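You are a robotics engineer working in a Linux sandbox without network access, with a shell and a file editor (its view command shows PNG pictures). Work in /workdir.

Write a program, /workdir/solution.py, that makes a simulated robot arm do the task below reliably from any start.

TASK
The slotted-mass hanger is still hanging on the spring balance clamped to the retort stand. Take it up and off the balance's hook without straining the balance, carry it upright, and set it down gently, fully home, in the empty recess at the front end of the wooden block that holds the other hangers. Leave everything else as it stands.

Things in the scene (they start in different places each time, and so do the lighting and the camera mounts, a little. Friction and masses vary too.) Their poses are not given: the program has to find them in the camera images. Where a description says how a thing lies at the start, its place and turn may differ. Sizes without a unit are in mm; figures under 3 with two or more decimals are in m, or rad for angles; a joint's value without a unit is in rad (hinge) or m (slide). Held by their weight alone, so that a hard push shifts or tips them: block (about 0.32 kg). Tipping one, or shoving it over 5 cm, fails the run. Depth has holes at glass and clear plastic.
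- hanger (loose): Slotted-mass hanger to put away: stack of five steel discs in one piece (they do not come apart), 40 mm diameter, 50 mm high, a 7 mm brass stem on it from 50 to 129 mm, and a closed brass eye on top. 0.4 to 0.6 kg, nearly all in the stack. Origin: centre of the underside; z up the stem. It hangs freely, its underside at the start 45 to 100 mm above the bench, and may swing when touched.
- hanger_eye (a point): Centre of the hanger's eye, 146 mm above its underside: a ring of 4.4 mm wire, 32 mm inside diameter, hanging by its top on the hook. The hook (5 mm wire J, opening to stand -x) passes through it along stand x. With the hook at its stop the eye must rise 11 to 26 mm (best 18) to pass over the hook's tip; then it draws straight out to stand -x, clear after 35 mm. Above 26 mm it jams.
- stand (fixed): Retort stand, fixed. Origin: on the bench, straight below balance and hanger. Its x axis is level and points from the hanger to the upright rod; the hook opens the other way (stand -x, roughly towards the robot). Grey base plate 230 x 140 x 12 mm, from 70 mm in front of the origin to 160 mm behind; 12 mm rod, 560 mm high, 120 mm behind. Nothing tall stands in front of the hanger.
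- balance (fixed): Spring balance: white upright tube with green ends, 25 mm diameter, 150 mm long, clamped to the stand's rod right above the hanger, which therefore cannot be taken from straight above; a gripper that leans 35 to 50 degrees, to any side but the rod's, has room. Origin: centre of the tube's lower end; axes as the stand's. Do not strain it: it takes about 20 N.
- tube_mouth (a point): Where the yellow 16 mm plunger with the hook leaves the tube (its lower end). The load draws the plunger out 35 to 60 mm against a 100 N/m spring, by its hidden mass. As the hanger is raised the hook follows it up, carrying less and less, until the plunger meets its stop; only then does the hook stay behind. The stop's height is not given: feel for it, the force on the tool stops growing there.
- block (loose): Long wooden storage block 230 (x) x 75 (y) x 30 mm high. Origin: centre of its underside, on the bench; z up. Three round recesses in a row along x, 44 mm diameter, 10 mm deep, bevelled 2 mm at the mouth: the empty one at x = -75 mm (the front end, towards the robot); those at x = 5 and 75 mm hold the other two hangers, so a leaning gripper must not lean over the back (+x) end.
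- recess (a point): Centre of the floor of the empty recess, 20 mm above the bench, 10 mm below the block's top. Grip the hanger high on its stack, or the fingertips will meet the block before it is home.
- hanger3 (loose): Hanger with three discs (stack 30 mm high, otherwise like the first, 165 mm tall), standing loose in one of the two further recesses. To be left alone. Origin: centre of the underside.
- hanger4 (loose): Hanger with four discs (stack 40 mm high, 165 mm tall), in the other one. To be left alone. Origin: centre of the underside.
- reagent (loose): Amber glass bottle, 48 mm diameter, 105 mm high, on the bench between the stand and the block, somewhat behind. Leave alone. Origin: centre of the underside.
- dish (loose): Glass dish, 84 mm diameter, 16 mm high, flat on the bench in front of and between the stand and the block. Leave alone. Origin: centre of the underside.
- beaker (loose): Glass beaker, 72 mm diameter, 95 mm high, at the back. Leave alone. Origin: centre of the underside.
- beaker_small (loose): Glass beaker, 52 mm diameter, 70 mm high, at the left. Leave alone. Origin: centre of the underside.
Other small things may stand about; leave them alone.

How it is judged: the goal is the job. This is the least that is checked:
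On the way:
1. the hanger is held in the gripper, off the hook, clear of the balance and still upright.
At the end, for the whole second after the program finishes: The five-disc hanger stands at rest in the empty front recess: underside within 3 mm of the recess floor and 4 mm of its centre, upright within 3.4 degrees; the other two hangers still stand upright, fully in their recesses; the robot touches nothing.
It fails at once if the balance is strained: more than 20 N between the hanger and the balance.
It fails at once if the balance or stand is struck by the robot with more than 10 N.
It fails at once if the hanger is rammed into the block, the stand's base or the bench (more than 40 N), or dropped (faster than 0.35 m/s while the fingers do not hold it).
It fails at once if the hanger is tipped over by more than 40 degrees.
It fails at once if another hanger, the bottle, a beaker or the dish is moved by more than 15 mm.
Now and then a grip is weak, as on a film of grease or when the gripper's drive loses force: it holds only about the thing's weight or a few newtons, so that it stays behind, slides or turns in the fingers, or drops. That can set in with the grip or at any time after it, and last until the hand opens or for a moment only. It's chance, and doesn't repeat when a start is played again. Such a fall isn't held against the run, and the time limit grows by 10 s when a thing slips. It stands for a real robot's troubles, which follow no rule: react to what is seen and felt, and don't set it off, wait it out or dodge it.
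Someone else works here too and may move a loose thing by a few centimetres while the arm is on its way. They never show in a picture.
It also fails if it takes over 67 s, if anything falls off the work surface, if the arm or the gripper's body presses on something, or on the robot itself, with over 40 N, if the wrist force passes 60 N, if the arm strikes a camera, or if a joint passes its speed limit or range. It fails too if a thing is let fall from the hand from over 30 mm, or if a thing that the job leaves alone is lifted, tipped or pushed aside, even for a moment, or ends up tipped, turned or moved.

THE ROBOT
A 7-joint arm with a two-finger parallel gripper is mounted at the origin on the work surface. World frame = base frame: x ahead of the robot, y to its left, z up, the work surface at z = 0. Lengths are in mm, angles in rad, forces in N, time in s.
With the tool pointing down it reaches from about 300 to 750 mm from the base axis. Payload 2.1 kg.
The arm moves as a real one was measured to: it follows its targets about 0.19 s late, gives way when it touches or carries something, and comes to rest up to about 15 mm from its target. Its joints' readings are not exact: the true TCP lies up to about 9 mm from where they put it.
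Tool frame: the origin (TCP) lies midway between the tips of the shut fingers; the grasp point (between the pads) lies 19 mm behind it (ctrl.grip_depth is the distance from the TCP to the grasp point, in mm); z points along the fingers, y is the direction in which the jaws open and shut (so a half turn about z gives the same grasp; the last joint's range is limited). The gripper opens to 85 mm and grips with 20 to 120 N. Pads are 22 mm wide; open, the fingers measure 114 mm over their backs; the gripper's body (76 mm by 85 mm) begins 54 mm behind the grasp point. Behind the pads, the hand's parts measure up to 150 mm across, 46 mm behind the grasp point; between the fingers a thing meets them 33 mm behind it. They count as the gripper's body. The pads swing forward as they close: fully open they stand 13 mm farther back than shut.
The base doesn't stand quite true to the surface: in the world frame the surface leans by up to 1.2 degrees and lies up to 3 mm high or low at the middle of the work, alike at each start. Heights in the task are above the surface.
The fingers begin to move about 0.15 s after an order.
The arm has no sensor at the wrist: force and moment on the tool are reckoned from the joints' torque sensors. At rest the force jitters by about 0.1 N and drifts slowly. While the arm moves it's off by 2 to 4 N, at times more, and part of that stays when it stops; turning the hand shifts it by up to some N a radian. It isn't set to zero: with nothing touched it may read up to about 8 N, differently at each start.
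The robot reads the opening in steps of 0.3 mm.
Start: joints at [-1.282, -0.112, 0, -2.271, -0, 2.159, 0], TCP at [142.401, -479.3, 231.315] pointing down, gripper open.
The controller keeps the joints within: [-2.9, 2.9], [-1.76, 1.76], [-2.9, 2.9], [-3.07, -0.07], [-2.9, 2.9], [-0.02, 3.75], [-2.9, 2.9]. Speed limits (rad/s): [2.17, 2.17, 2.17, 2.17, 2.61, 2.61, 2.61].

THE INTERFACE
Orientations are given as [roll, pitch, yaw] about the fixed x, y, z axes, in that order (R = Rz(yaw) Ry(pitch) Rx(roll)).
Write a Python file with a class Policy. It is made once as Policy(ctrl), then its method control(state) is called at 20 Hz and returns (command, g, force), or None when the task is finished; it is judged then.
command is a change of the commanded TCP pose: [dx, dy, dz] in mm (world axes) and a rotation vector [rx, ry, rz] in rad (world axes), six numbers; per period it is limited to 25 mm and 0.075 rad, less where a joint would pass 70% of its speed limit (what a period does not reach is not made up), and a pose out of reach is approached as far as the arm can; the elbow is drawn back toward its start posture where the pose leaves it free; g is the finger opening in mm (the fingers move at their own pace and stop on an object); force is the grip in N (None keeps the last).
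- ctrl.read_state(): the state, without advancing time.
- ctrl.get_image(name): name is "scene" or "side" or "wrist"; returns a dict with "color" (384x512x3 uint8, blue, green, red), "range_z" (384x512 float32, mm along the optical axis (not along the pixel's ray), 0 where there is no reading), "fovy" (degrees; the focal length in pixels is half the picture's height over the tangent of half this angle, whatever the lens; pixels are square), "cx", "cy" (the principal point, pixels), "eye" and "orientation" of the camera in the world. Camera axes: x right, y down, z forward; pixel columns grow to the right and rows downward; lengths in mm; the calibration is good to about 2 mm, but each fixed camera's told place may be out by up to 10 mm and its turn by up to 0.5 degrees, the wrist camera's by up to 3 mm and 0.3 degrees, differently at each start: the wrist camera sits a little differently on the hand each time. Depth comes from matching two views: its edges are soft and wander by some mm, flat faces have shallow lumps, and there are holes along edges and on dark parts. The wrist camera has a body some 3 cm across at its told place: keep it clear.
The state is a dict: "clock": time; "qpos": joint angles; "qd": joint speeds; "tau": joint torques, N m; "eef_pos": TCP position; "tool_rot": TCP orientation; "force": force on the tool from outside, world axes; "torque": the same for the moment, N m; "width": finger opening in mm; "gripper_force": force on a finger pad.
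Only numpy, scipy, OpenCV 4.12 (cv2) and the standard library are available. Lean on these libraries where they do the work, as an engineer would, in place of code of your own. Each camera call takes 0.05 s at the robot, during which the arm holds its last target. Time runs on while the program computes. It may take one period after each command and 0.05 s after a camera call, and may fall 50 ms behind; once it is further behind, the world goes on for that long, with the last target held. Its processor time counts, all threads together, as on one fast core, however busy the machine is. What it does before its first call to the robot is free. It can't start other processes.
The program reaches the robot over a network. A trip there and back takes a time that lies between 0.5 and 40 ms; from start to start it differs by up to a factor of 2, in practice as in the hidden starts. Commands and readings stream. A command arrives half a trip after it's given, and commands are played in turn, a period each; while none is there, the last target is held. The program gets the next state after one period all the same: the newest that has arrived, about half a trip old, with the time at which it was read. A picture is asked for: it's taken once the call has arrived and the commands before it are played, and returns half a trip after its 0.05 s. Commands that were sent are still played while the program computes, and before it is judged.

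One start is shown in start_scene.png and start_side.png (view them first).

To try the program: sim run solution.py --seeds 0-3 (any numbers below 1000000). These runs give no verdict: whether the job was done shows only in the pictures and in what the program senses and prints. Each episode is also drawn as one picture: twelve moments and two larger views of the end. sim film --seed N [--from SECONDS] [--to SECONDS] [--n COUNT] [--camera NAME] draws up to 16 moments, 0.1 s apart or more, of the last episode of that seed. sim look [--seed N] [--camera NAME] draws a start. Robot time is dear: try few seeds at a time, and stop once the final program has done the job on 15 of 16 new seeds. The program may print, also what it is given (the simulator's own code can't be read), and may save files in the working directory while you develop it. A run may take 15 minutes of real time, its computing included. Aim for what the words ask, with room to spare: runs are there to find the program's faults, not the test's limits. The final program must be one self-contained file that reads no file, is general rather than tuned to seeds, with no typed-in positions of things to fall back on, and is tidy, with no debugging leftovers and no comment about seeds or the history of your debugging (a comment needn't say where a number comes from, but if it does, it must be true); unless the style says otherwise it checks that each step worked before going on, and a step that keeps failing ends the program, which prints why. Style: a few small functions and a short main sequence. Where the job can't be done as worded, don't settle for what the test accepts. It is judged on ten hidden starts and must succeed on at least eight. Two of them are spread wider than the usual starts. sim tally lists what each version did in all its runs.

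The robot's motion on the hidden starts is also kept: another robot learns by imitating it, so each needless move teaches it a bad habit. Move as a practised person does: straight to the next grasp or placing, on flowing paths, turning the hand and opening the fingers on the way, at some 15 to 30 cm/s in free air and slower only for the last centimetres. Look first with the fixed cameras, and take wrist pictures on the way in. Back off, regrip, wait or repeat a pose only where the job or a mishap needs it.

View /workdir/start_scene.png

View /workdir/start_side.png

```bash
cd /workdir; ls -la; sim --help; sim run --help; sim look --help; sim film --help; nproc; python3 -V
```

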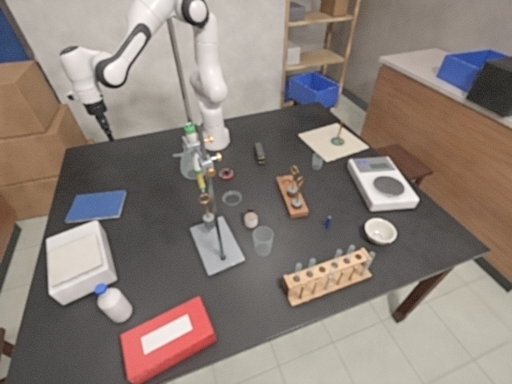

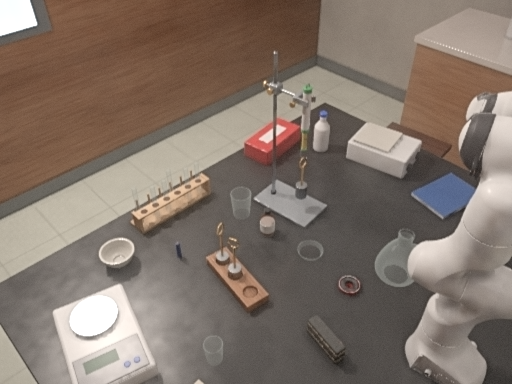

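```text
total 556
drwxr-xr-x  3 agent agent   4096 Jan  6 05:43 .
drwxr-xr-x 23 root  root    4096 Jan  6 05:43 ..
drwxr-xr-x  2 agent agent   4096 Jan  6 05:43 pics
-rw-r--r--  1 agent agent 283205 Jan  1  1970 start_scene.png
-rw-r--r--  1 agent agent 269752 Jan  1  1970 start_side.png
usage: sim [-h] {run,look,film,tally} ...

positional arguments:
  {run,look,film,tally}

options:
  -h, --help            show this help message and exit
usage: sim run [-h] [--seeds SEEDS] [--film] program

positional arguments:
  program

options:
  -h, --help     show this help message and exit
  --seeds SEEDS
  --film
usage: sim look [-h] [--seed SEED] [--camera CAMERA]

options:
  -h, --help       show this help message and exit
  --seed SEED
  --camera CAMERA
usage: sim film [-h] [--seed SEED] [--from START] [--to STOP] [--n N]
                [--camera CAMERA]

options:
  -h, --help       show this help message and exit
  --seed SEED
  --from START
  --to STOP
  --n N
  --camera CAMERA
4
Python 3.13.15
```

```bash
cd /workdir; mkdir -p data dev; cat > dev/cap.py <<'E'
import numpy as np, pickle, os, time
class Policy:
    def __init__(s, ctrl):
        s.c=ctrl
    def control(s, st):
        d={n:s.c.get_image(n) for n in ("scene","side","wrist")}
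        d['st']=st
        k=len([f for f in os.listdir('/workdir/data') if f.startswith('cap')])
        pickle.dump(d,open(f'/workdir/data/cap{k}.pkl','wb'))
        print(k, st, s.c.grip_depth, [a for a in dir(s.c) if not a.startswith('_')])
        for n in ("scene","side","wrist"):
            print(n,{k:v for k,v in d[n].items() if k not in('color','range_z')})
        return None
E
sim run dev/cap.py --seeds 0-1; ls data pics; sim tally; python3 -c "import matplotlib, scipy; print(scipy.__version__)"
```

```text
seed 0: ran (1.5 s)
  peaks (forces smoothed over 0.04 s; joint_speed as a share of its limit): {'wrist_N': 0.06, 'joint_speed': 0.0}
  printed:
    0 {'clock': 0.0, 'qpos': array([-1.28202122e+00, -1.11869028e-01,  4.10330807e-05, -2.27438443e+00,
           -1.18112604e-07,  2.15908367e+00,  4.03012854e-05]), 'qd': array([-0.0030722 , -0.00063028, -0.00214642,  0.0005037 ,  0.00184993,
            0.00554907,  0.00045793]), 'tau': array([ -1.09768979, -27.16816433,  -1.18089085,  24.23398311,
             0.30120778,   2.99480447,   0.13985389]), 'eef_pos': array([ 141.97404327, -477.82983224,  229.81711648]), 'tool_rot': array([ 3.14158784,  0.00343173, -1.28202069]), 'force': array([ 1.87833458,  1.295062  , -2.02154695]), 'torque': array([ 0.21263604, -0.22222528,  0.054838  ]), 'gripper_force': 0.0, 'width': 85.412} 18.700000000000003 ['MotionError', 'get_image', 'grip_depth', 'read_state']
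    scene {'fovy': 70.97322474148258, 'cx': 257.07101646681, 'cy': 191.28858602424688, 'eye': array([1266.32657355, -201.81372456,  862.7294352 ]), 'orientation': array([-2.33435242, -0.01684407,  1.23823191])}
    side {'fovy': 43.46836826847223, 'cx': 255.47478229810724, 'cy': 189.18405370128735, 'eye': array([-177.87032873,  770.6132319 , 1150.67613768]), 'orientation': array([-2.28101072, -0.00816317, -2.3089294 ])}
    wrist {'fovy': 69.665202435375, 'cx': 258.0418365461046, 'cy': 193.7227793051661, 'eye': array([ 128.87062673, -394.52532437,  372.63451278]), 'orientation': array([ 2.81478408e+00, -3.68651163e-04,  2.89822091e-01])}
seed 1: ran (1.52 s)
  peaks (forces smoothed over 0.04 s; joint_speed as a share of its limit): {'wrist_N': 0.06, 'joint_speed': 0.0}
  printed:
    1 {'clock': 0.0, 'qpos': array([-1.28199529e+00, -1.11845266e-01,  4.87424630e-06, -2.27441024e+00,
            7.20621550e-06,  2.15915225e+00, -1.09472074e-05]), 'qd': array([-0.00261123,  0.0005404 ,  0.00386773,  0.00323074,  0.00224562,
            0.00315631,  0.00136104]), 'tau': array([  0.70142194, -26.50246025,   0.60256054,  22.56423703,
             0.63388441,   2.34009921,   0.04675205]), 'eef_pos': array([ 141.97260662, -477.83630263,  229.79958167]), 'tool_rot': array([-3.14158718,  0.00341272, -1.2819835 ]), 'force': array([-0.4467472 , -2.88525294, -0.56581893]), 'torque': array([-0.027791  ,  0.00361828, -0.03141068]), 'gripper_force': 0.0, 'width': 85.412} 18.700000000000003 ['MotionError', 'get_image', 'grip_depth', 'read_state']
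    scene {'fovy': 70.97322474148258, 'cx': 257.07101646681, 'cy': 191.28858602424688, 'eye': array([1270.57183667, -221.48945394,  820.22671583]), 'orientation': array([-2.30236065, -0.01982323,  1.20207335])}
    side {'fovy': 43.46836826847223, 'cx': 255.47478229810724, 'cy': 189.18405370128735, 'eye': array([-178.09341168,  784.3246897 , 1165.76274809]), 'orientation': array([-2.28443738,  0.02072991, -2.33971625])}
    wrist {'fovy': 69.665202435375, 'cx': 258.0418365461046, 'cy': 193.7227793051661, 'eye': array([ 128.87063321, -394.52537796,  372.63393246]), 'orientation': array([ 2.81478388e+00, -3.68617736e-04,  2.89822230e-01])}
2 run
data:
cap0.pkl
cap1.pkl

pics:
version 1, dev/cap.py: 2 runs, on seeds 0-1; peak wrist force 0 N, highest fall 0 mm, largest shift of a thing to be left alone 0 mm
The program as it stands hasn't run.
Traceback (most recent call last):
  File "<string>", line 1, in <module>
    import matplotlib, scipy; print(scipy.__version__)
    ^^^^^^^^^^^^^^^^^^^^^^^^
ModuleNotFoundError: No module named 'matplotlib'
```

```bash
cd /workdir; sed -i '/print(/d;/for n in ("scene","side","wrist"):$/d' dev/cap.py; sim run dev/cap.py --seeds 2-9 | grep -c ran
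cat > dev/common.py <<'E'
import numpy as np, pickle, cv2
from scipy.spatial.transform import Rotation as Rot
def load(k): return pickle.load(open(f'/workdir/data/{k}.pkl','rb'))
def cloud(im):
    z=im['range_z']; f=192/np.tan(np.radians(im['fovy'])/2)
    v,u=np.mgrid[:384,:512]
    p=np.dstack([(u-im['cx'])/f*z,(v-im['cy'])/f*z,z])
    return p@Rot.from_euler('xyz',im['orientation']).as_matrix().T+im['eye']
E
cat > dev/v1.py <<'E'
from common import *
d=load('cap0')
rows=[]
for n in ('scene','side','wrist'):
    im=d[n]; P=cloud(im)
    h=cv2.applyColorMap(np.clip((P[...,2]+20)*2,0,255).astype('uint8'),cv2.COLORMAP_TURBO); h[im['range_z']==0]=0
    rows.append(cv2.resize(np.hstack([im['color'],h]),None,fx=1.8,fy=1.8,interpolation=cv2.INTER_CUBIC))
cv2.imwrite('/workdir/pics/a.png',np.vstack(rows))
rows=[np.hstack([load(f'cap{k}')['side']['color'] for k in r]) for r in ((1,2,3),(4,5,6),(7,8,9))]
cv2.imwrite('/workdir/pics/b.png',np.vstack(rows))
rows=[np.hstack([load(f'cap{k}')['scene']['color'] for k in r]) for r in ((1,2,3),(4,5,6),(7,8,9))]
cv2.imwrite('/workdir/pics/c.png',np.vstack(rows))
E
python3 dev/v1.py
```

View /workdir/pics/a.png

View /workdir/pics/b.png

View /workdir/pics/c.png

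```text
8
```

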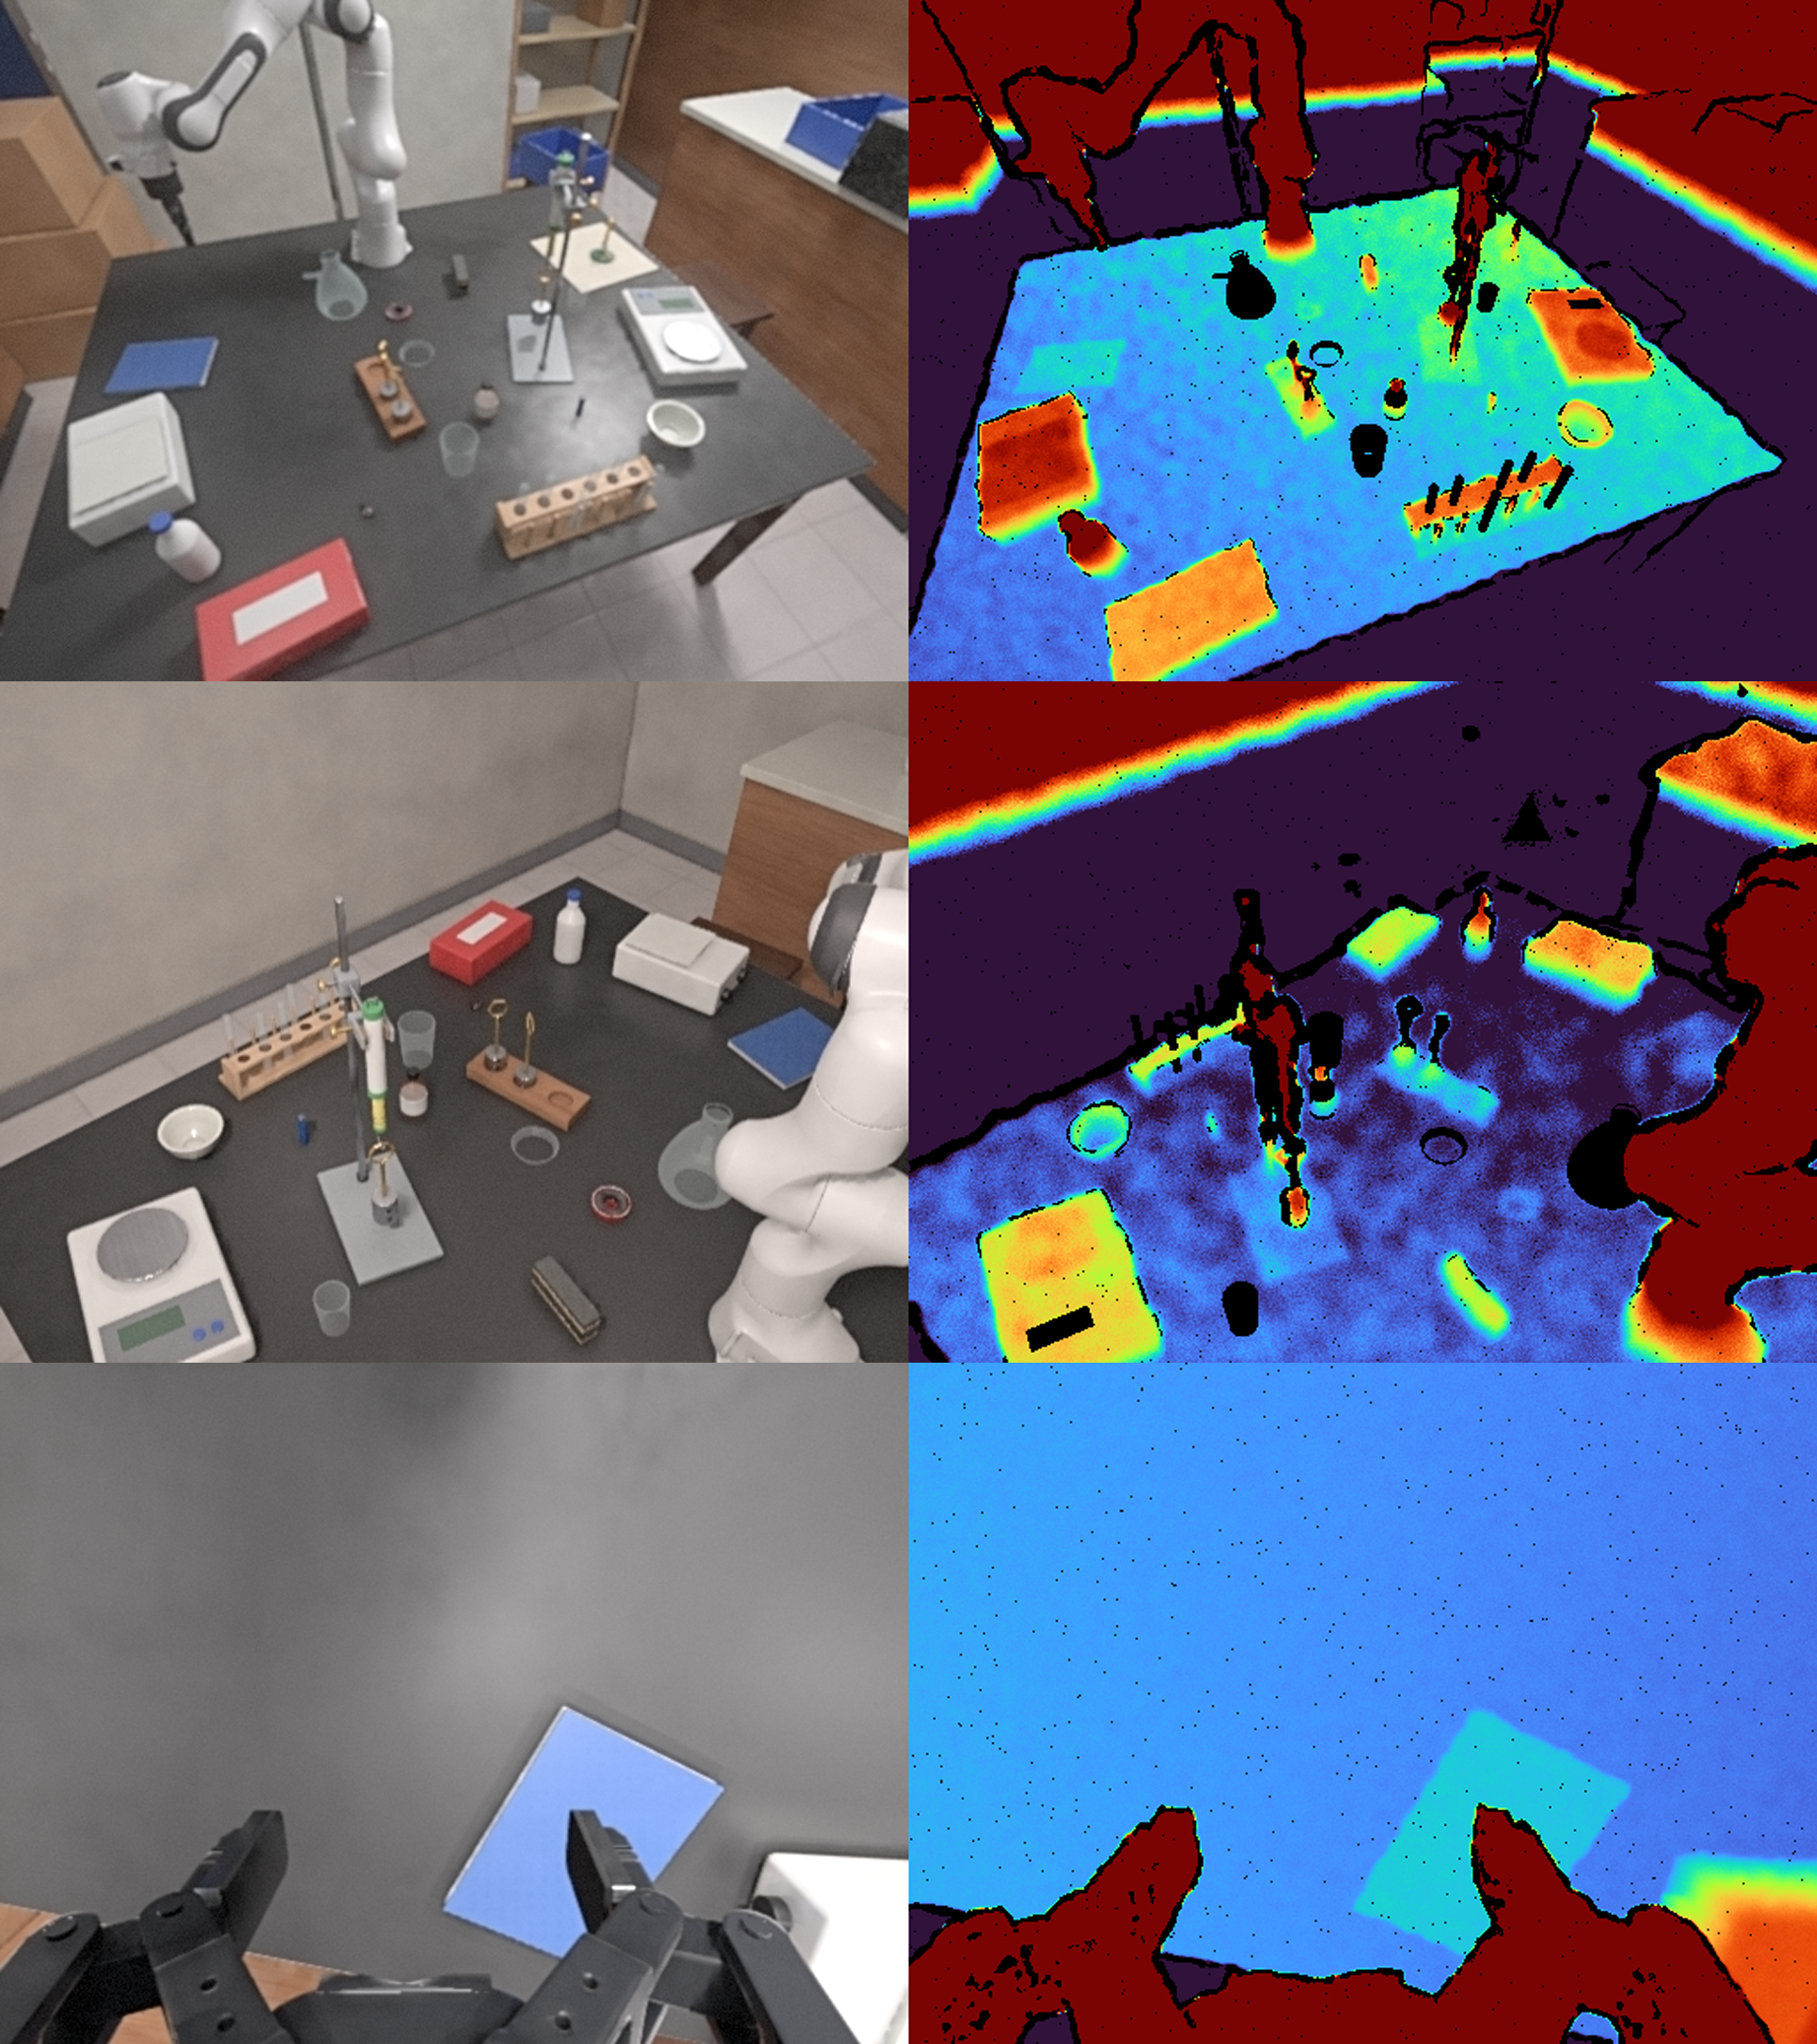

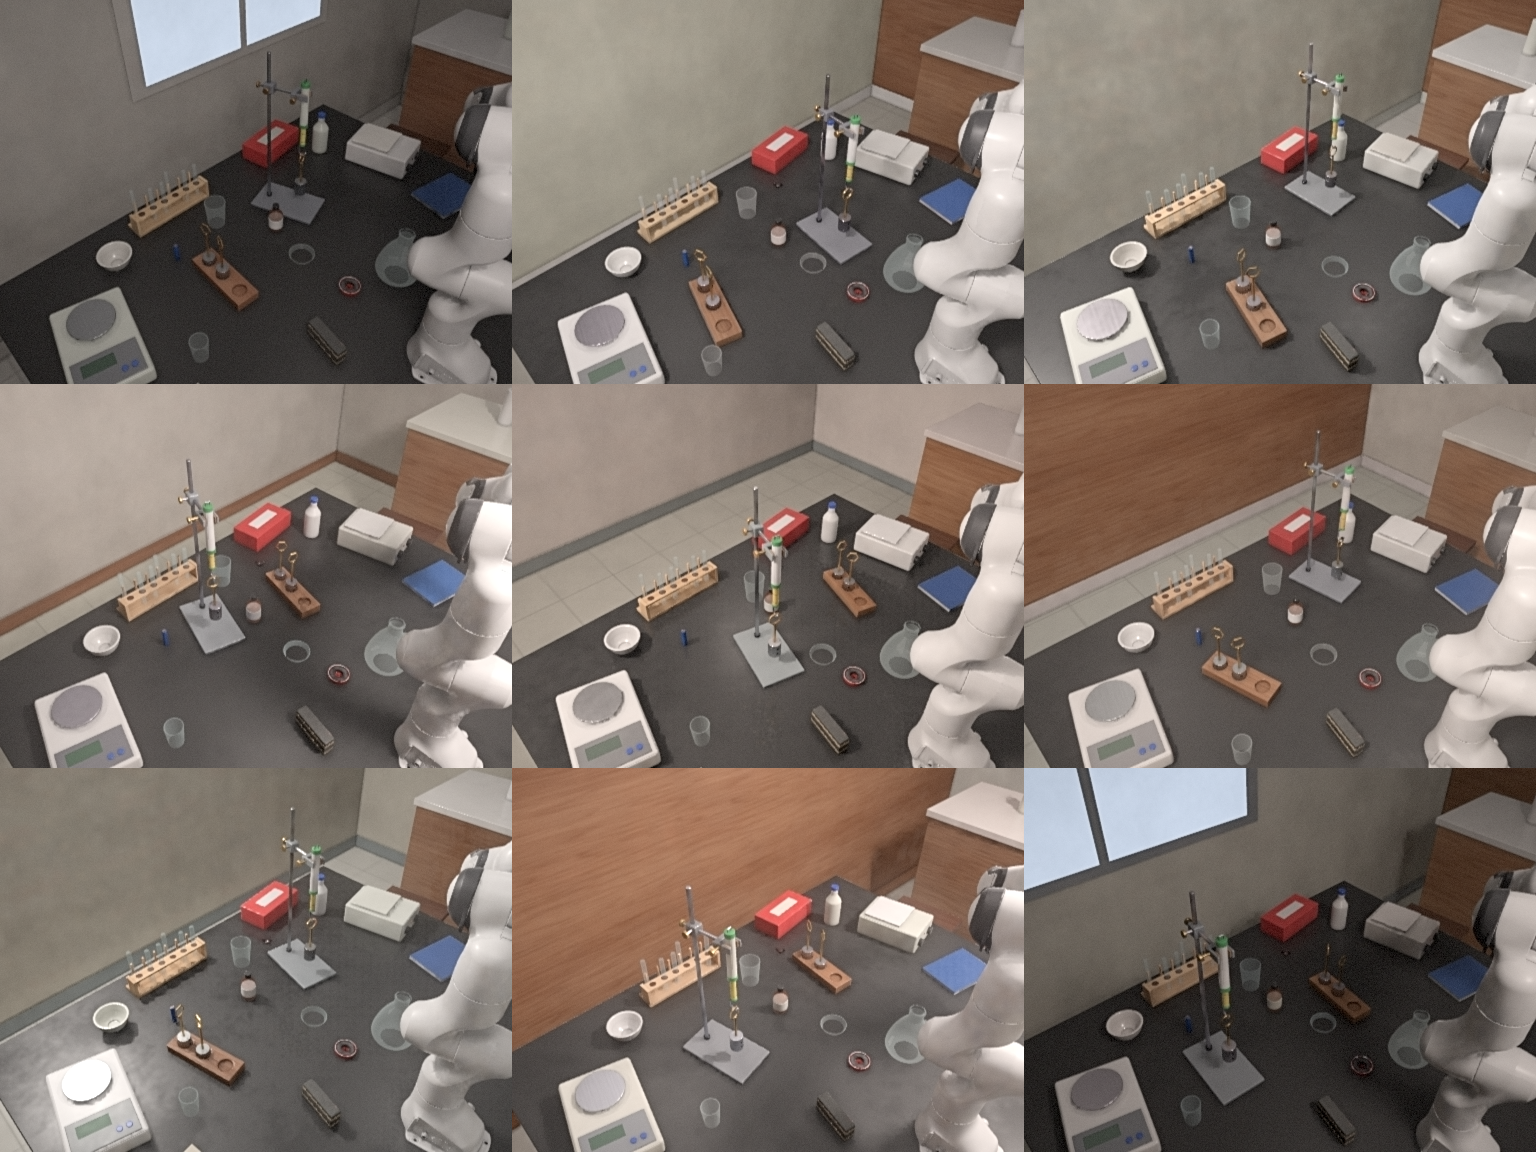

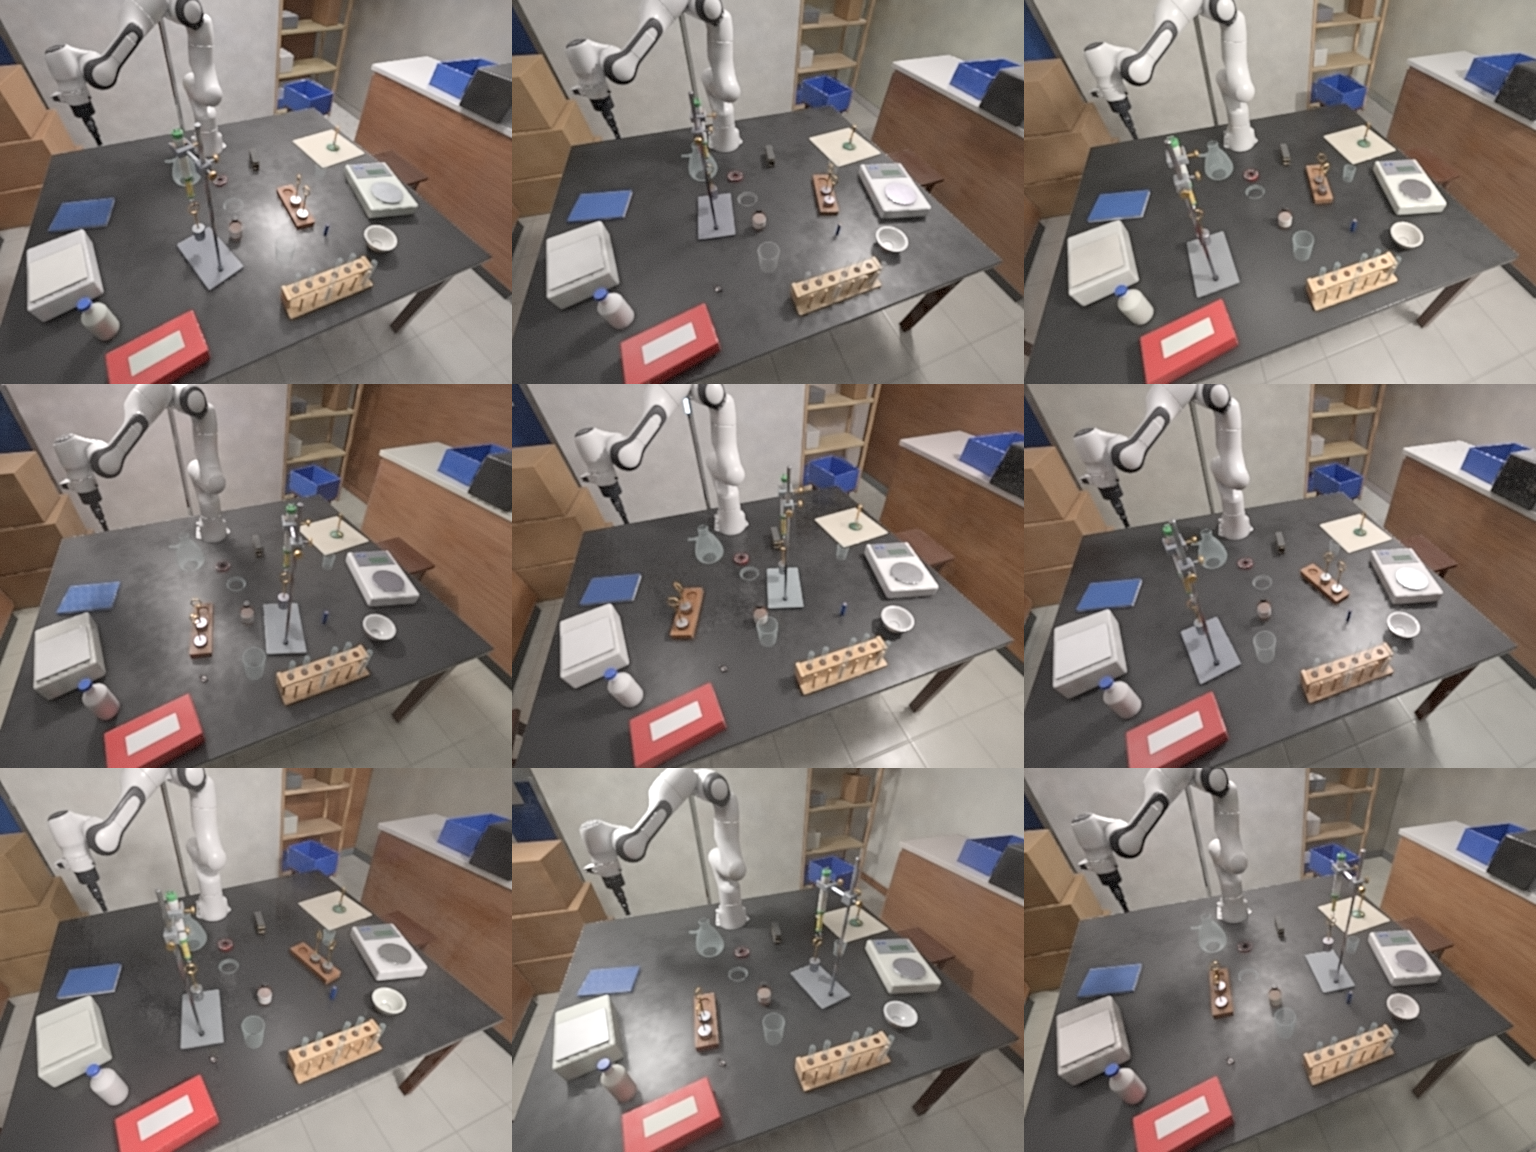

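```bash
cd /workdir; cat >> dev/common.py <<'E'
def proj(im,P):
    f=192/np.tan(np.radians(im['fovy'])/2)
    p=(P-im['eye'])@Rot.from_euler('xyz',im['orientation']).as_matrix()
    return np.stack([p[...,0]/p[...,2]*f+im['cx'],p[...,1]/p[...,2]*f+im['cy']],-1)
DH=[(0,333,0),(0,0,-90),(0,316,90),(82.5,0,90),(-82.5,384,-90),(0,0,90),(88,0,90)]
def frames(q):
    T=np.eye(4); out=[]
    for (a,d,al),t in zip(DH,q):
        al=np.radians(al); ca,sa,c,s=np.cos(al),np.sin(al),np.cos(t),np.sin(t)
        T=T@np.array([[c,-s,0,a],[s*ca,c*ca,-sa,-sa*d],[s*sa,c*sa,ca,ca*d],[0,0,0,1]]); out.append(T)
    return out
E
cat > dev/v2.py <<'E'
from common import *
d=load('cap0'); st=d['st']
T=frames(st['qpos'])[-1]
R=Rot.from_euler('xyz',st['tool_rot']).as_matrix()
print(T[:3,:3].T@(st['eef_pos']-T[:3,3]), (T[:3,:3].T@R).round(4))
print(R.T@(d['wrist']['eye']-st['eef_pos']), (R.T@Rot.from_euler('xyz',d['wrist']['orientation']).as_matrix()).round(4))
t=[]
for k in range(10):
    d=load(f'cap{k}'); r=[]
    for n in('side','scene'):
        im=d[n]; P=cloud(im); m=(im['range_z']>0)&(abs(P[...,2])<30)&(P[...,0]>200)&(P[...,0]<800)&(abs(P[...,1])<450)
        Q=P[m]; w=np.ones(len(Q),bool)
        for th in(10,6,4,4):
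            c=np.linalg.lstsq(np.c_[Q[w,0]-500,Q[w,1],np.ones(w.sum())],Q[w,2],rcond=None)[0]; e=Q[:,2]-np.c_[Q[:,0]-500,Q[:,1],np.ones(len(Q))]@c; w=abs(e)<th
        print(k,n,(c*[57.3,57.3,1]).round(2),e[abs(e)<10].std().round(2))
        X,Y=np.mgrid[850:100:-2,450:-450:-2]
        uv=proj(im,np.dstack([X,Y,c[0]*(X-500)+c[1]*Y+c[2]+15])).astype('f4')
        o=cv2.remap(im['color'],uv[...,0],uv[...,1],cv2.INTER_LINEAR)
        for x in range(200,850,100): o[(850-x)//2,::4]=255
        for y in range(-400,450,100): o[::4,(450-y)//2]=255
        r.append(o)
    t.append(r[0])
cv2.imwrite('/workdir/pics/a.png',np.vstack([np.hstack(t[i:i+4]) for i in(0,4)]+[np.hstack(t[8:]+[r[1],r[1]*0])]))
E
python3 dev/v2.py
```

View /workdir/pics/a.png

```text
[ 8.59832941e-14 -6.39855097e-13  2.80400000e+02] [[ 1.  0. -0.]
 [-0.  1. -0.]
 [ 0.  0.  1.]]
[ -84.07633306  -11.16182185 -142.52976249] [[-1.000e-03  9.460e-01  3.243e-01]
 [-1.000e+00 -9.000e-04 -7.000e-04]
 [-4.000e-04 -3.243e-01  9.460e-01]]
0 side [ -0.57   1.09 -12.9 ] 4.26
0 scene [-0.72  1.13 13.98] 2.9
1 side [-0.65  0.57  4.58] 4.07
1 scene [-0.21  1.03  0.68] 3.29
2 side [-0.13  1.01 -6.51] 4.26
2 scene [-0.54  0.62  0.76] 3.01
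3 side [-0.24  0.2  10.49] 4.17
3 scene [-0.24  0.63 -8.12] 3.3
4 side [-0.55  0.92 -9.87] 4.14
4 scene [-0.63  0.85  9.39] 3.02
5 side [ 0.13  1.04 -3.85] 4.37
5 scene [-0.36  1.24 -1.72] 2.99
6 side [ -0.33   1.02 -18.86] 4.06
6 scene [-0.12  1.1  -3.14] 3.22
7 side [-0.37  0.79  2.76] 4.19
7 scene [-0.57  0.89 -1.72] 3.07
8 side [-0.45  0.57  2.05] 4.24
8 scene [ 0.03  0.42 -9.43] 3.03
9 side [0.19 0.74 6.53] 4.17
9 scene [-0.14  0.77  4.08] 3.05
```

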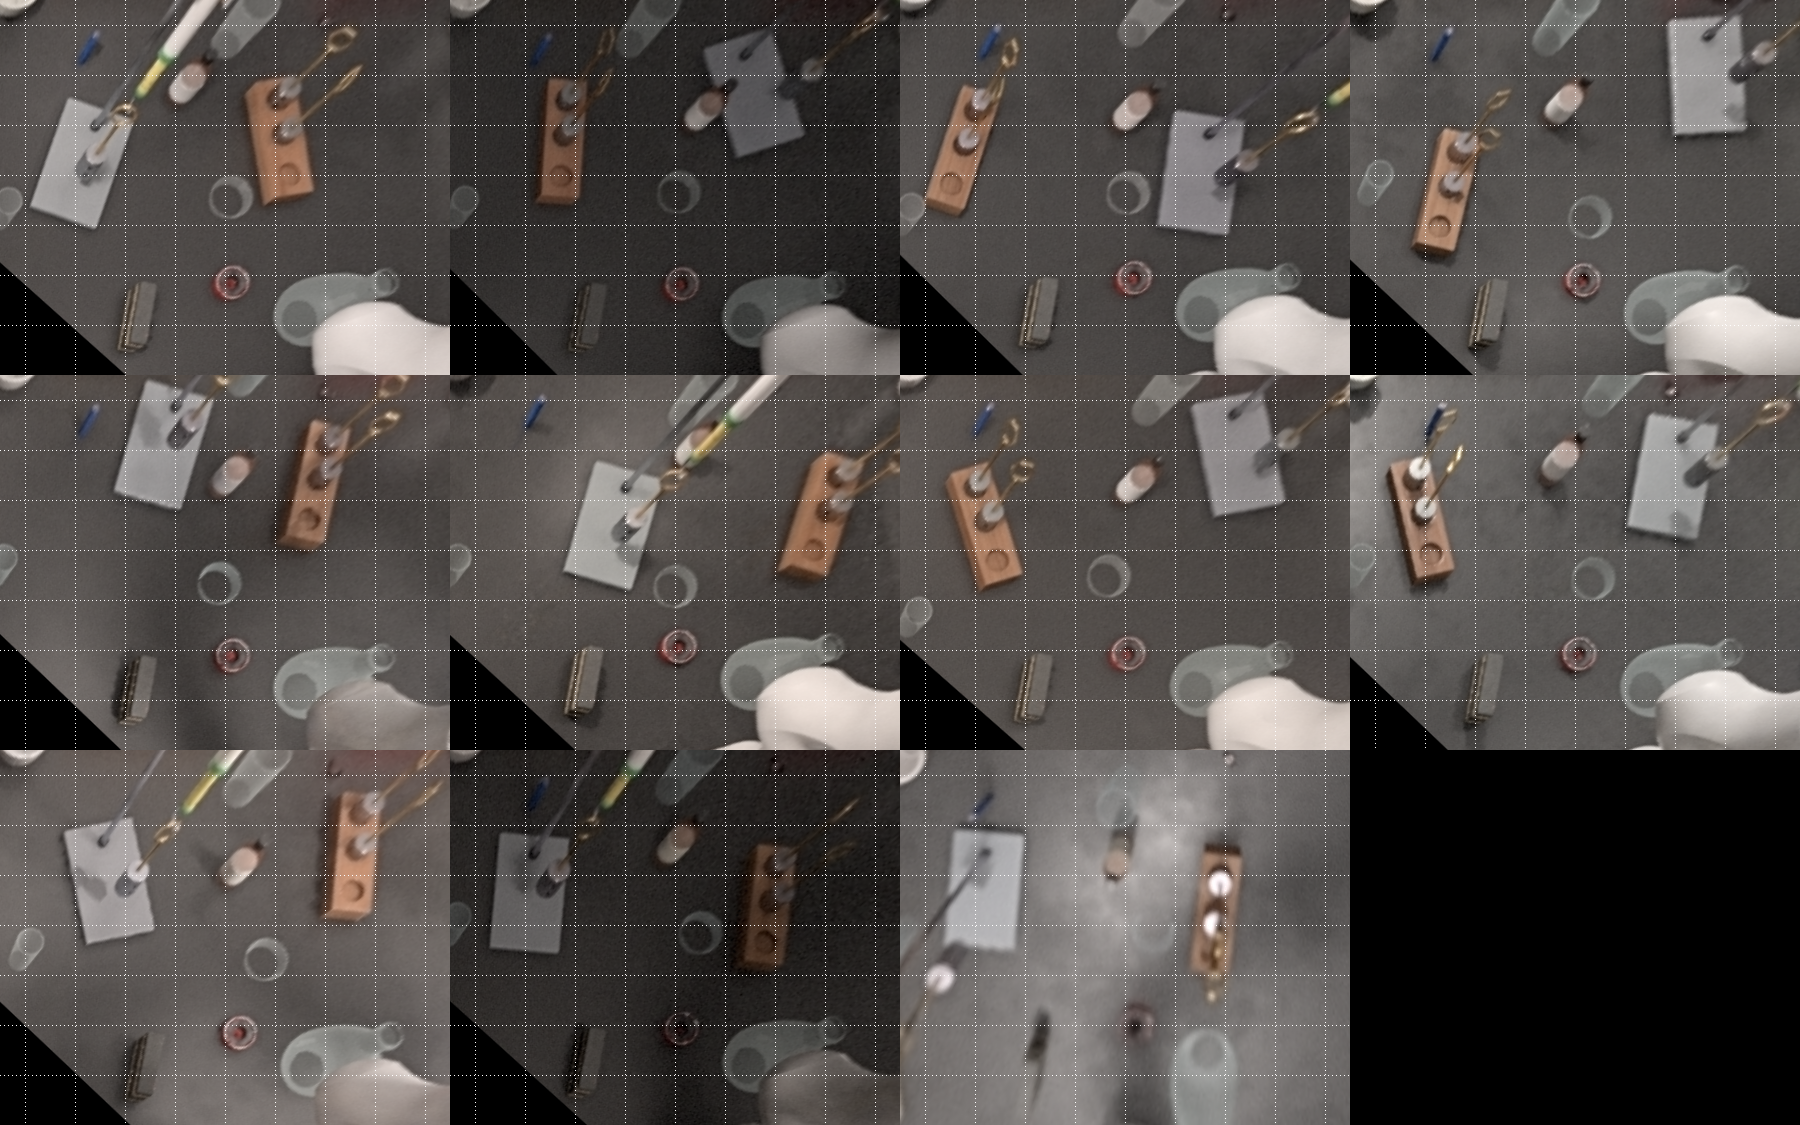

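```bash
cd /workdir; cat >> dev/common.py <<'E'
Q0=np.array([-1.282,-0.112,0,-2.271,0,2.159,0])
LO=np.array([-2.9,-1.76,-2.9,-3.07,-2.9,-.02,-2.9]);HI=np.array([2.9,1.76,2.9,-.07,2.9,3.75,2.9])
def ik(p,R,q,n=60):
    for _ in range(n):
        F=np.array(frames(q)); T=F[-1]; t=T[:3,3]+280.4*T[:3,2]
        J=np.vstack([np.cross(F[:,:3,2],t-F[:,:3,3]).T/1000,F[:,:3,2].T])
        e=np.r_[(p-t)/1000,Rot.from_matrix(R@T[:3,:3].T).as_rotvec()]
        Ji=J.T@np.linalg.inv(J@J.T+1e-4*np.eye(6))
        dq=Ji@e+.3*(np.eye(7)-np.linalg.pinv(J)@J)@(Q0-q)
        q=q+dq*min(1,.3/abs(dq).max())
    return q
def lean(az,L): return Rot.from_euler('xyz',[np.pi,-L,az]).as_matrix()
E
cat > dev/v3.py <<'E'
from common import *
np.set_printoptions(precision=2,suppress=True,linewidth=150)
print(lean(0,.78))
for p in [(400,220,45),(480,330,45),(550,150,45),(480,-200,45),(550,-300,45),(450,-150,70),(450,80,70),(670,-280,150),(650,120,100)]:
    p=np.array(p,float); b=np.arctan2(p[1],p[0]); print(p)
    for ph in(-90,-70,-50,-30,0,30,50,70,90):
        q=Q0.copy();q[0]=b
        q=ik(p,lean(b+np.radians(ph),np.radians(45)),q)
        F=frames(q)
        print('  ',ph,round(np.degrees(b)+ph),q,'marg %.2f'%min((q-LO).min(),(HI-q).min()),F[5][:3,3].round(0),F[3][:3,3].round(0))
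E
python3 dev/v3.py
```

```text
[[ 0.71 -0.    0.7 ]
 [ 0.   -1.   -0.  ]
 [ 0.7   0.   -0.71]]
[400. 220.  45.]
   -90 -61 [ 0.32  0.41  0.53 -2.29 -1.06  1.97  2.7 ] marg 0.20 [299. 326. 300.] [169. 100. 594.]
   -70 -41 [ 0.12  0.33  0.71 -2.48 -1.36  2.11  2.65] marg 0.25 [265. 283. 298.] [155.  73. 611.]
   -50 -21 [-0.18  0.27  0.92 -2.63 -1.73  2.26  2.62] marg 0.28 [249. 231. 297.] [143.  41. 624.]
   -30 -1 [-1.16 -0.78  2.12 -2.91  0.18  3.69  1.08] marg 0.06 [171. 147. 214.] [-36. 259. 528.]
   0 29 [-0.04  0.57  0.54 -2.92  0.17  4.22 -0.33] marg -0.47 [161. 121. 184.] [232.  33. 561.]
   30 59 [-0.2   0.14  0.56 -2.68  2.19  2.65 -2.82] marg 0.08 [304. 115. 302.] [120.  21. 636.]
   50 79 [-0.51  0.23  0.77 -2.63  1.59  2.6  -2.65] marg 0.25 [331.  87. 298.] [142. -14. 627.]
   70 99 [-1.28  1.06  1.18 -2.57 -0.56  2.71 -1.38] marg 0.50 [347.  -1. 232.] [ 156. -258.  459.]
   90 119 [-1.13  1.02  1.19 -2.37 -0.35  2.38 -1.74] marg 0.70 [415.  14. 254.] [ 191. -226.  471.]
[480. 330.  45.]
   -90 -55 [ 0.6   0.64  0.32 -1.87 -1.02  1.91  2.51] marg 0.39 [353. 423. 293.] [192. 163. 541.]
   -70 -35 [ 0.39  0.55  0.51 -2.09 -1.35  2.07  2.47] marg 0.43 [326. 372. 292.] [195. 122. 565.]
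   -50 -15 [ 0.09  0.51  0.72 -2.27 -1.72  2.2   2.41] marg 0.49 [318. 314. 290.] [203.  73. 578.]
   -30 5 [-0.34  0.62  1.02 -2.39 -2.13  2.27  2.27] marg 0.63 [327. 250. 283.] [231.  -7. 564.]
   0 35 [ 0.17  0.59  0.48 -2.58  0.24  3.93 -0.37] marg -0.18 [251. 211. 185.] [227.  78. 554.]
   30 65 [ 0.19  0.38  0.34 -2.31  2.06  2.78 -2.63] marg 0.27 [379. 219. 298.] [180.  63. 598.]
   50 85 [-0.82  1.03  1.04 -2.37 -0.64  3.05 -0.93] marg 0.70 [387. 103. 206.] [ 252. -166.  459.]
   70 105 [-0.82  1.11  1.13 -2.19 -0.37  2.65 -1.43] marg 0.65 [448. 108. 234.] [ 259. -166.  443.]
   90 125 [-0.64  1.06  1.06 -1.94 -0.19  2.28 -1.78] marg 0.70 [514. 129. 256.] [ 280. -119.  452.]
[550. 150.  45.]
   -90 -75 [ 0.34  0.6   0.24 -1.92 -0.98  1.96  2.51] marg 0.39 [461. 279. 293.] [224.  99. 549.]
   -70 -55 [ 0.13  0.5   0.42 -2.14 -1.31  2.11  2.48] marg 0.42 [419. 241. 292.] [212.  61. 574.]
   -50 -35 [-0.17  0.46  0.64 -2.31 -1.69  2.25  2.44] marg 0.46 [394. 189. 291.] [204.  15. 588.]
   -30 -15 [-0.62  0.54  0.96 -2.42 -2.12  2.33  2.32] marg 0.58 [383. 128. 286.] [205. -64. 579.]
   0 15 [-0.11  0.57  0.42 -2.62  0.19  3.95 -0.31] marg -0.20 [294. 108. 184.] [236.   7. 559.]
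   30 45 [-0.07  0.34  0.26 -2.35  2.08  2.74 -2.63] marg 0.27 [418.  78. 298.] [182.   8. 604.]
   50 65 [-1.18  1.02  1.05 -2.41 -0.64  3.07 -0.94] marg 0.66 [387. -34. 207.] [ 176. -242.  463.]
   70 85 [-1.18  1.08  1.13 -2.23 -0.36  2.66 -1.44] marg 0.68 [446. -48. 235.] [ 182. -245.  450.]
   90 105 [-0.99  1.02  1.05 -1.99 -0.15  2.3  -1.81] marg 0.74 [516. -49. 258.] [ 219. -205.  463.]
[ 480. -200.   45.]
   -90 -113 [-0.17  0.48  0.08 -2.1  -0.91  2.06  2.54] marg 0.36 [491. -45. 295.] [217. -30. 576.]
   -70 -93 [-0.37  0.38  0.26 -2.3  -1.27  2.2   2.53] marg 0.37 [436. -51. 294.] [186. -49. 597.]
   -50 -73 [-0.65  0.31  0.46 -2.45 -1.67  2.35  2.53] marg 0.37 [388. -75. 294.] [156. -71. 611.]
   -30 -53 [-1.07  0.31  0.76 -2.54 -2.13  2.47  2.52] marg 0.38 [ 350. -114.  294.] [ 124. -109.  615.]
   0 -23 [-0.66  0.51  0.28 -2.76  0.1   4.05 -0.17] marg -0.30 [246. -86. 182.] [ 191. -120.  569.]
   30 7 [-0.58  0.24  0.09 -2.51  2.14  2.65 -2.68] marg 0.22 [ 334. -179.  299.] [133. -79. 621.]
   50 27 [-0.99  0.3   0.39 -2.45  1.56  2.57 -2.54] marg 0.36 [ 327. -224.  295.] [ 118. -122.  612.]
   70 47 [-1.97  1.04  1.15 -2.4  -0.37  2.71 -1.46] marg 0.67 [ 277. -292.  236.] [ -44. -296.  464.]
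   90 67 [-1.76  0.93  1.07 -2.17 -0.09  2.36 -1.88] marg 0.83 [ 334. -333.  262.] [  18. -285.  491.]
[ 550. -300.   45.]
   -90 -119 [-0.06  0.72 -0.2  -1.72 -0.71  2.06  2.3 ] marg 0.60 [ 568. -131.  285.] [267. -33. 518.]
   -70 -99 [-0.25  0.57 -0.02 -1.96 -1.11  2.25  2.32] marg 0.58 [ 510. -136.  286.] [233. -60. 554.]
   -50 -79 [-0.56  0.49  0.24 -2.13 -1.56  2.4   2.35] marg 0.55 [ 458. -161.  287.] [ 197. -100.  574.]
   -30 -59 [-1.01  0.51  0.59 -2.22 -2.03  2.49  2.31] marg 0.59 [ 413. -200.  285.] [ 153. -156.  576.]
   0 -29 [-0.66  0.58  0.19 -2.45  0.11  3.82 -0.16] marg -0.07 [ 329. -163.  182.] [ 200. -136.  552.]
   30 1 [-0.58  0.44  0.02 -2.19  1.98  2.71 -2.45] marg 0.45 [ 398. -248.  291.] [ 175. -112.  585.]
   50 21 [-1.81  1.05  1.04 -2.24 -0.49  3.02 -1.03] marg 0.71 [ 308. -314.  211.] [  -0. -303.  454.]
   70 41 [-1.74  1.04  1.05 -2.04 -0.14  2.62 -1.56] marg 0.72 [ 343. -365.  243.] [  20. -302.  457.]
   90 61 [-1.49  0.96  0.86 -1.76  0.09  2.22 -1.94] marg 0.80 [ 394. -415.  266.] [  85. -284.  470.]
[ 450. -150.   70.]
   -90 -108 [-0.24  0.34  0.26 -2.26 -0.94  2.02  2.59] marg 0.31 [452.   2. 321.] [181. -23. 604.]
   -70 -88 [-0.42  0.24  0.42 -2.45 -1.24  2.19  2.54] marg 0.36 [396.  -5. 320.] [148. -30. 623.]
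   -50 -68 [-0.64  0.14  0.56 -2.61 -1.61  2.39  2.53] marg 0.37 [349. -32. 319.] [117. -33. 636.]
   -30 -48 [-1.92 -0.73  1.99 -2.89  0.12  3.61  1.05] marg 0.14 [241. -29. 237.] [151. 195. 547.]
   0 -18 [-0.66  0.39  0.35 -2.92  0.11  4.09 -0.16] marg -0.34 [208. -54. 207.] [169. -95. 596.]
   30 12 [-0.76  0.07  0.33 -2.67  2.11  2.66 -2.66] marg 0.24 [ 301. -138.  323.] [ 91. -50. 643.]
   50 32 [-0.94  0.13  0.39 -2.61  1.56  2.5  -2.53] marg 0.37 [ 298. -184.  319.] [ 94. -76. 637.]
   70 52 [-1.22  0.25  0.58 -2.47  1.06  2.38 -2.46] marg 0.44 [ 313. -233.  316.] [  93. -120.  622.]
   90 72 [-1.9   0.92  1.21 -2.33 -0.18  2.36 -1.82] marg 0.74 [ 311. -297.  283.] [ -14. -279.  502.]
[450.  80.  70.]
   -90 -80 [ 0.05  0.33  0.48 -2.31 -0.99  1.98  2.64] marg 0.26 [383. 214. 323.] [171.  47. 608.]
   -70 -60 [-0.14  0.23  0.65 -2.5  -1.27  2.15  2.58] marg 0.32 [336. 182. 321.] [141.  30. 626.]
   -50 -40 [-0.39  0.12  0.81 -2.65 -1.62  2.37  2.55] marg 0.35 [306. 136. 320.] [111.  19. 640.]
   -30 -20 [-1.38 -0.71  1.99 -2.94  0.17  3.63  1.03] marg 0.12 [208.  88. 236.] [ 30. 242. 551.]
   0 10 [-0.33  0.42  0.52 -2.97  0.15  4.13 -0.24] marg -0.38 [192.  56. 208.] [197. -23. 593.]
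   30 40 [ 1.69 -0.77 -1.92 -2.94  0.    3.62 -1.18] marg 0.13 [228.  -1. 245.] [ 106. -229.  540.]
   50 60 [-0.69  0.1   0.63 -2.65  1.56  2.51 -2.55] marg 0.35 [335. -23. 320.] [107. -26. 640.]
   70 80 [-1.66  1.04  1.26 -2.59 -0.51  2.68 -1.38] marg 0.48 [ 329. -112.  257.] [  53. -290.  473.]
   90 100 [-1.49  0.97  1.25 -2.38 -0.28  2.36 -1.75] marg 0.69 [ 398. -119.  279.] [ 101. -268.  490.]
[ 670. -280.  150.]
   -90 -113 [ 0.01  0.86 -0.24 -1.21 -0.6   1.8   2.02] marg 0.88 [663. -91. 375.] [292. -16. 479.]
   -70 -93 [-0.11  0.62 -0.07 -1.6  -0.9   2.12  1.98] marg 0.92 [ 597. -103.  373.] [249. -34. 541.]
   -50 -73 [-0.32  0.49  0.08 -1.85 -1.2   2.4   1.93] marg 0.97 [ 539. -136.  370.] [211. -63. 574.]
   -30 -53 [-0.58  0.43  0.24 -1.96 -1.52  2.68  1.86] marg 1.04 [ 493. -188.  366.] [182. -95. 587.]
   0 -23 [-0.43  0.44  0.06 -2.2   0.11  3.43 -0.11] marg 0.32 [ 434. -171.  286.] [192. -83. 584.]
   30 7 [-1.43  0.75  0.97 -2.1  -0.35  3.14 -0.57] marg 0.61 [ 415. -265.  296.] [ 102. -238.  531.]
   50 27 [-1.52  0.9   1.1  -1.94 -0.1   2.78 -1.16] marg 0.86 [ 435. -311.  323.] [  87. -266.  501.]
   70 47 [-1.33  0.86  0.91 -1.66  0.2   2.35 -1.62] marg 0.90 [ 473. -364.  351.] [ 129. -249.  501.]
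   90 67 [-1.1   0.98  0.73 -1.24  0.19  1.89 -1.84] marg 0.78 [ 522. -415.  365.] [ 183. -240.  458.]
[650. 120. 100.]
   -90 -80 [ 0.38  0.7   0.08 -1.57 -0.85  1.87  2.27] marg 0.63 [555. 263. 338.] [245. 106. 521.]
   -70 -60 [ 0.18  0.56  0.27 -1.85 -1.16  2.09  2.23] marg 0.67 [509. 223. 336.] [227.  65. 559.]
   -50 -40 [-0.07  0.47  0.46 -2.05 -1.49  2.31  2.17] marg 0.73 [478. 168. 334.] [211.  21. 581.]
   -30 -20 [-0.43  0.47  0.71 -2.16 -1.86  2.51  2.11] marg 0.79 [468. 104. 330.] [204. -35. 586.]
   0 10 [-0.06  0.47  0.31 -2.39  0.25  3.65 -0.29] marg 0.10 [392.  98. 239.] [215.  12. 579.]
   30 40 [-0.36  0.43  0.54 -2.13  1.67  2.92 -2.23] marg 0.67 [483.  69. 337.] [200. -29. 590.]
   50 60 [-1.12  0.99  1.13 -2.17 -0.39  2.91 -1.02] marg 0.77 [471. -44. 266.] [ 192. -222.  477.]
   70 80 [-1.03  1.    1.1  -1.94 -0.11  2.52 -1.51] marg 0.76 [530. -65. 294.] [ 210. -206.  474.]
   90 100 [-0.8   0.98  0.94 -1.62  0.02  2.11 -1.83] marg 0.78 [599. -75. 314.] [ 249. -162.  468.]
```

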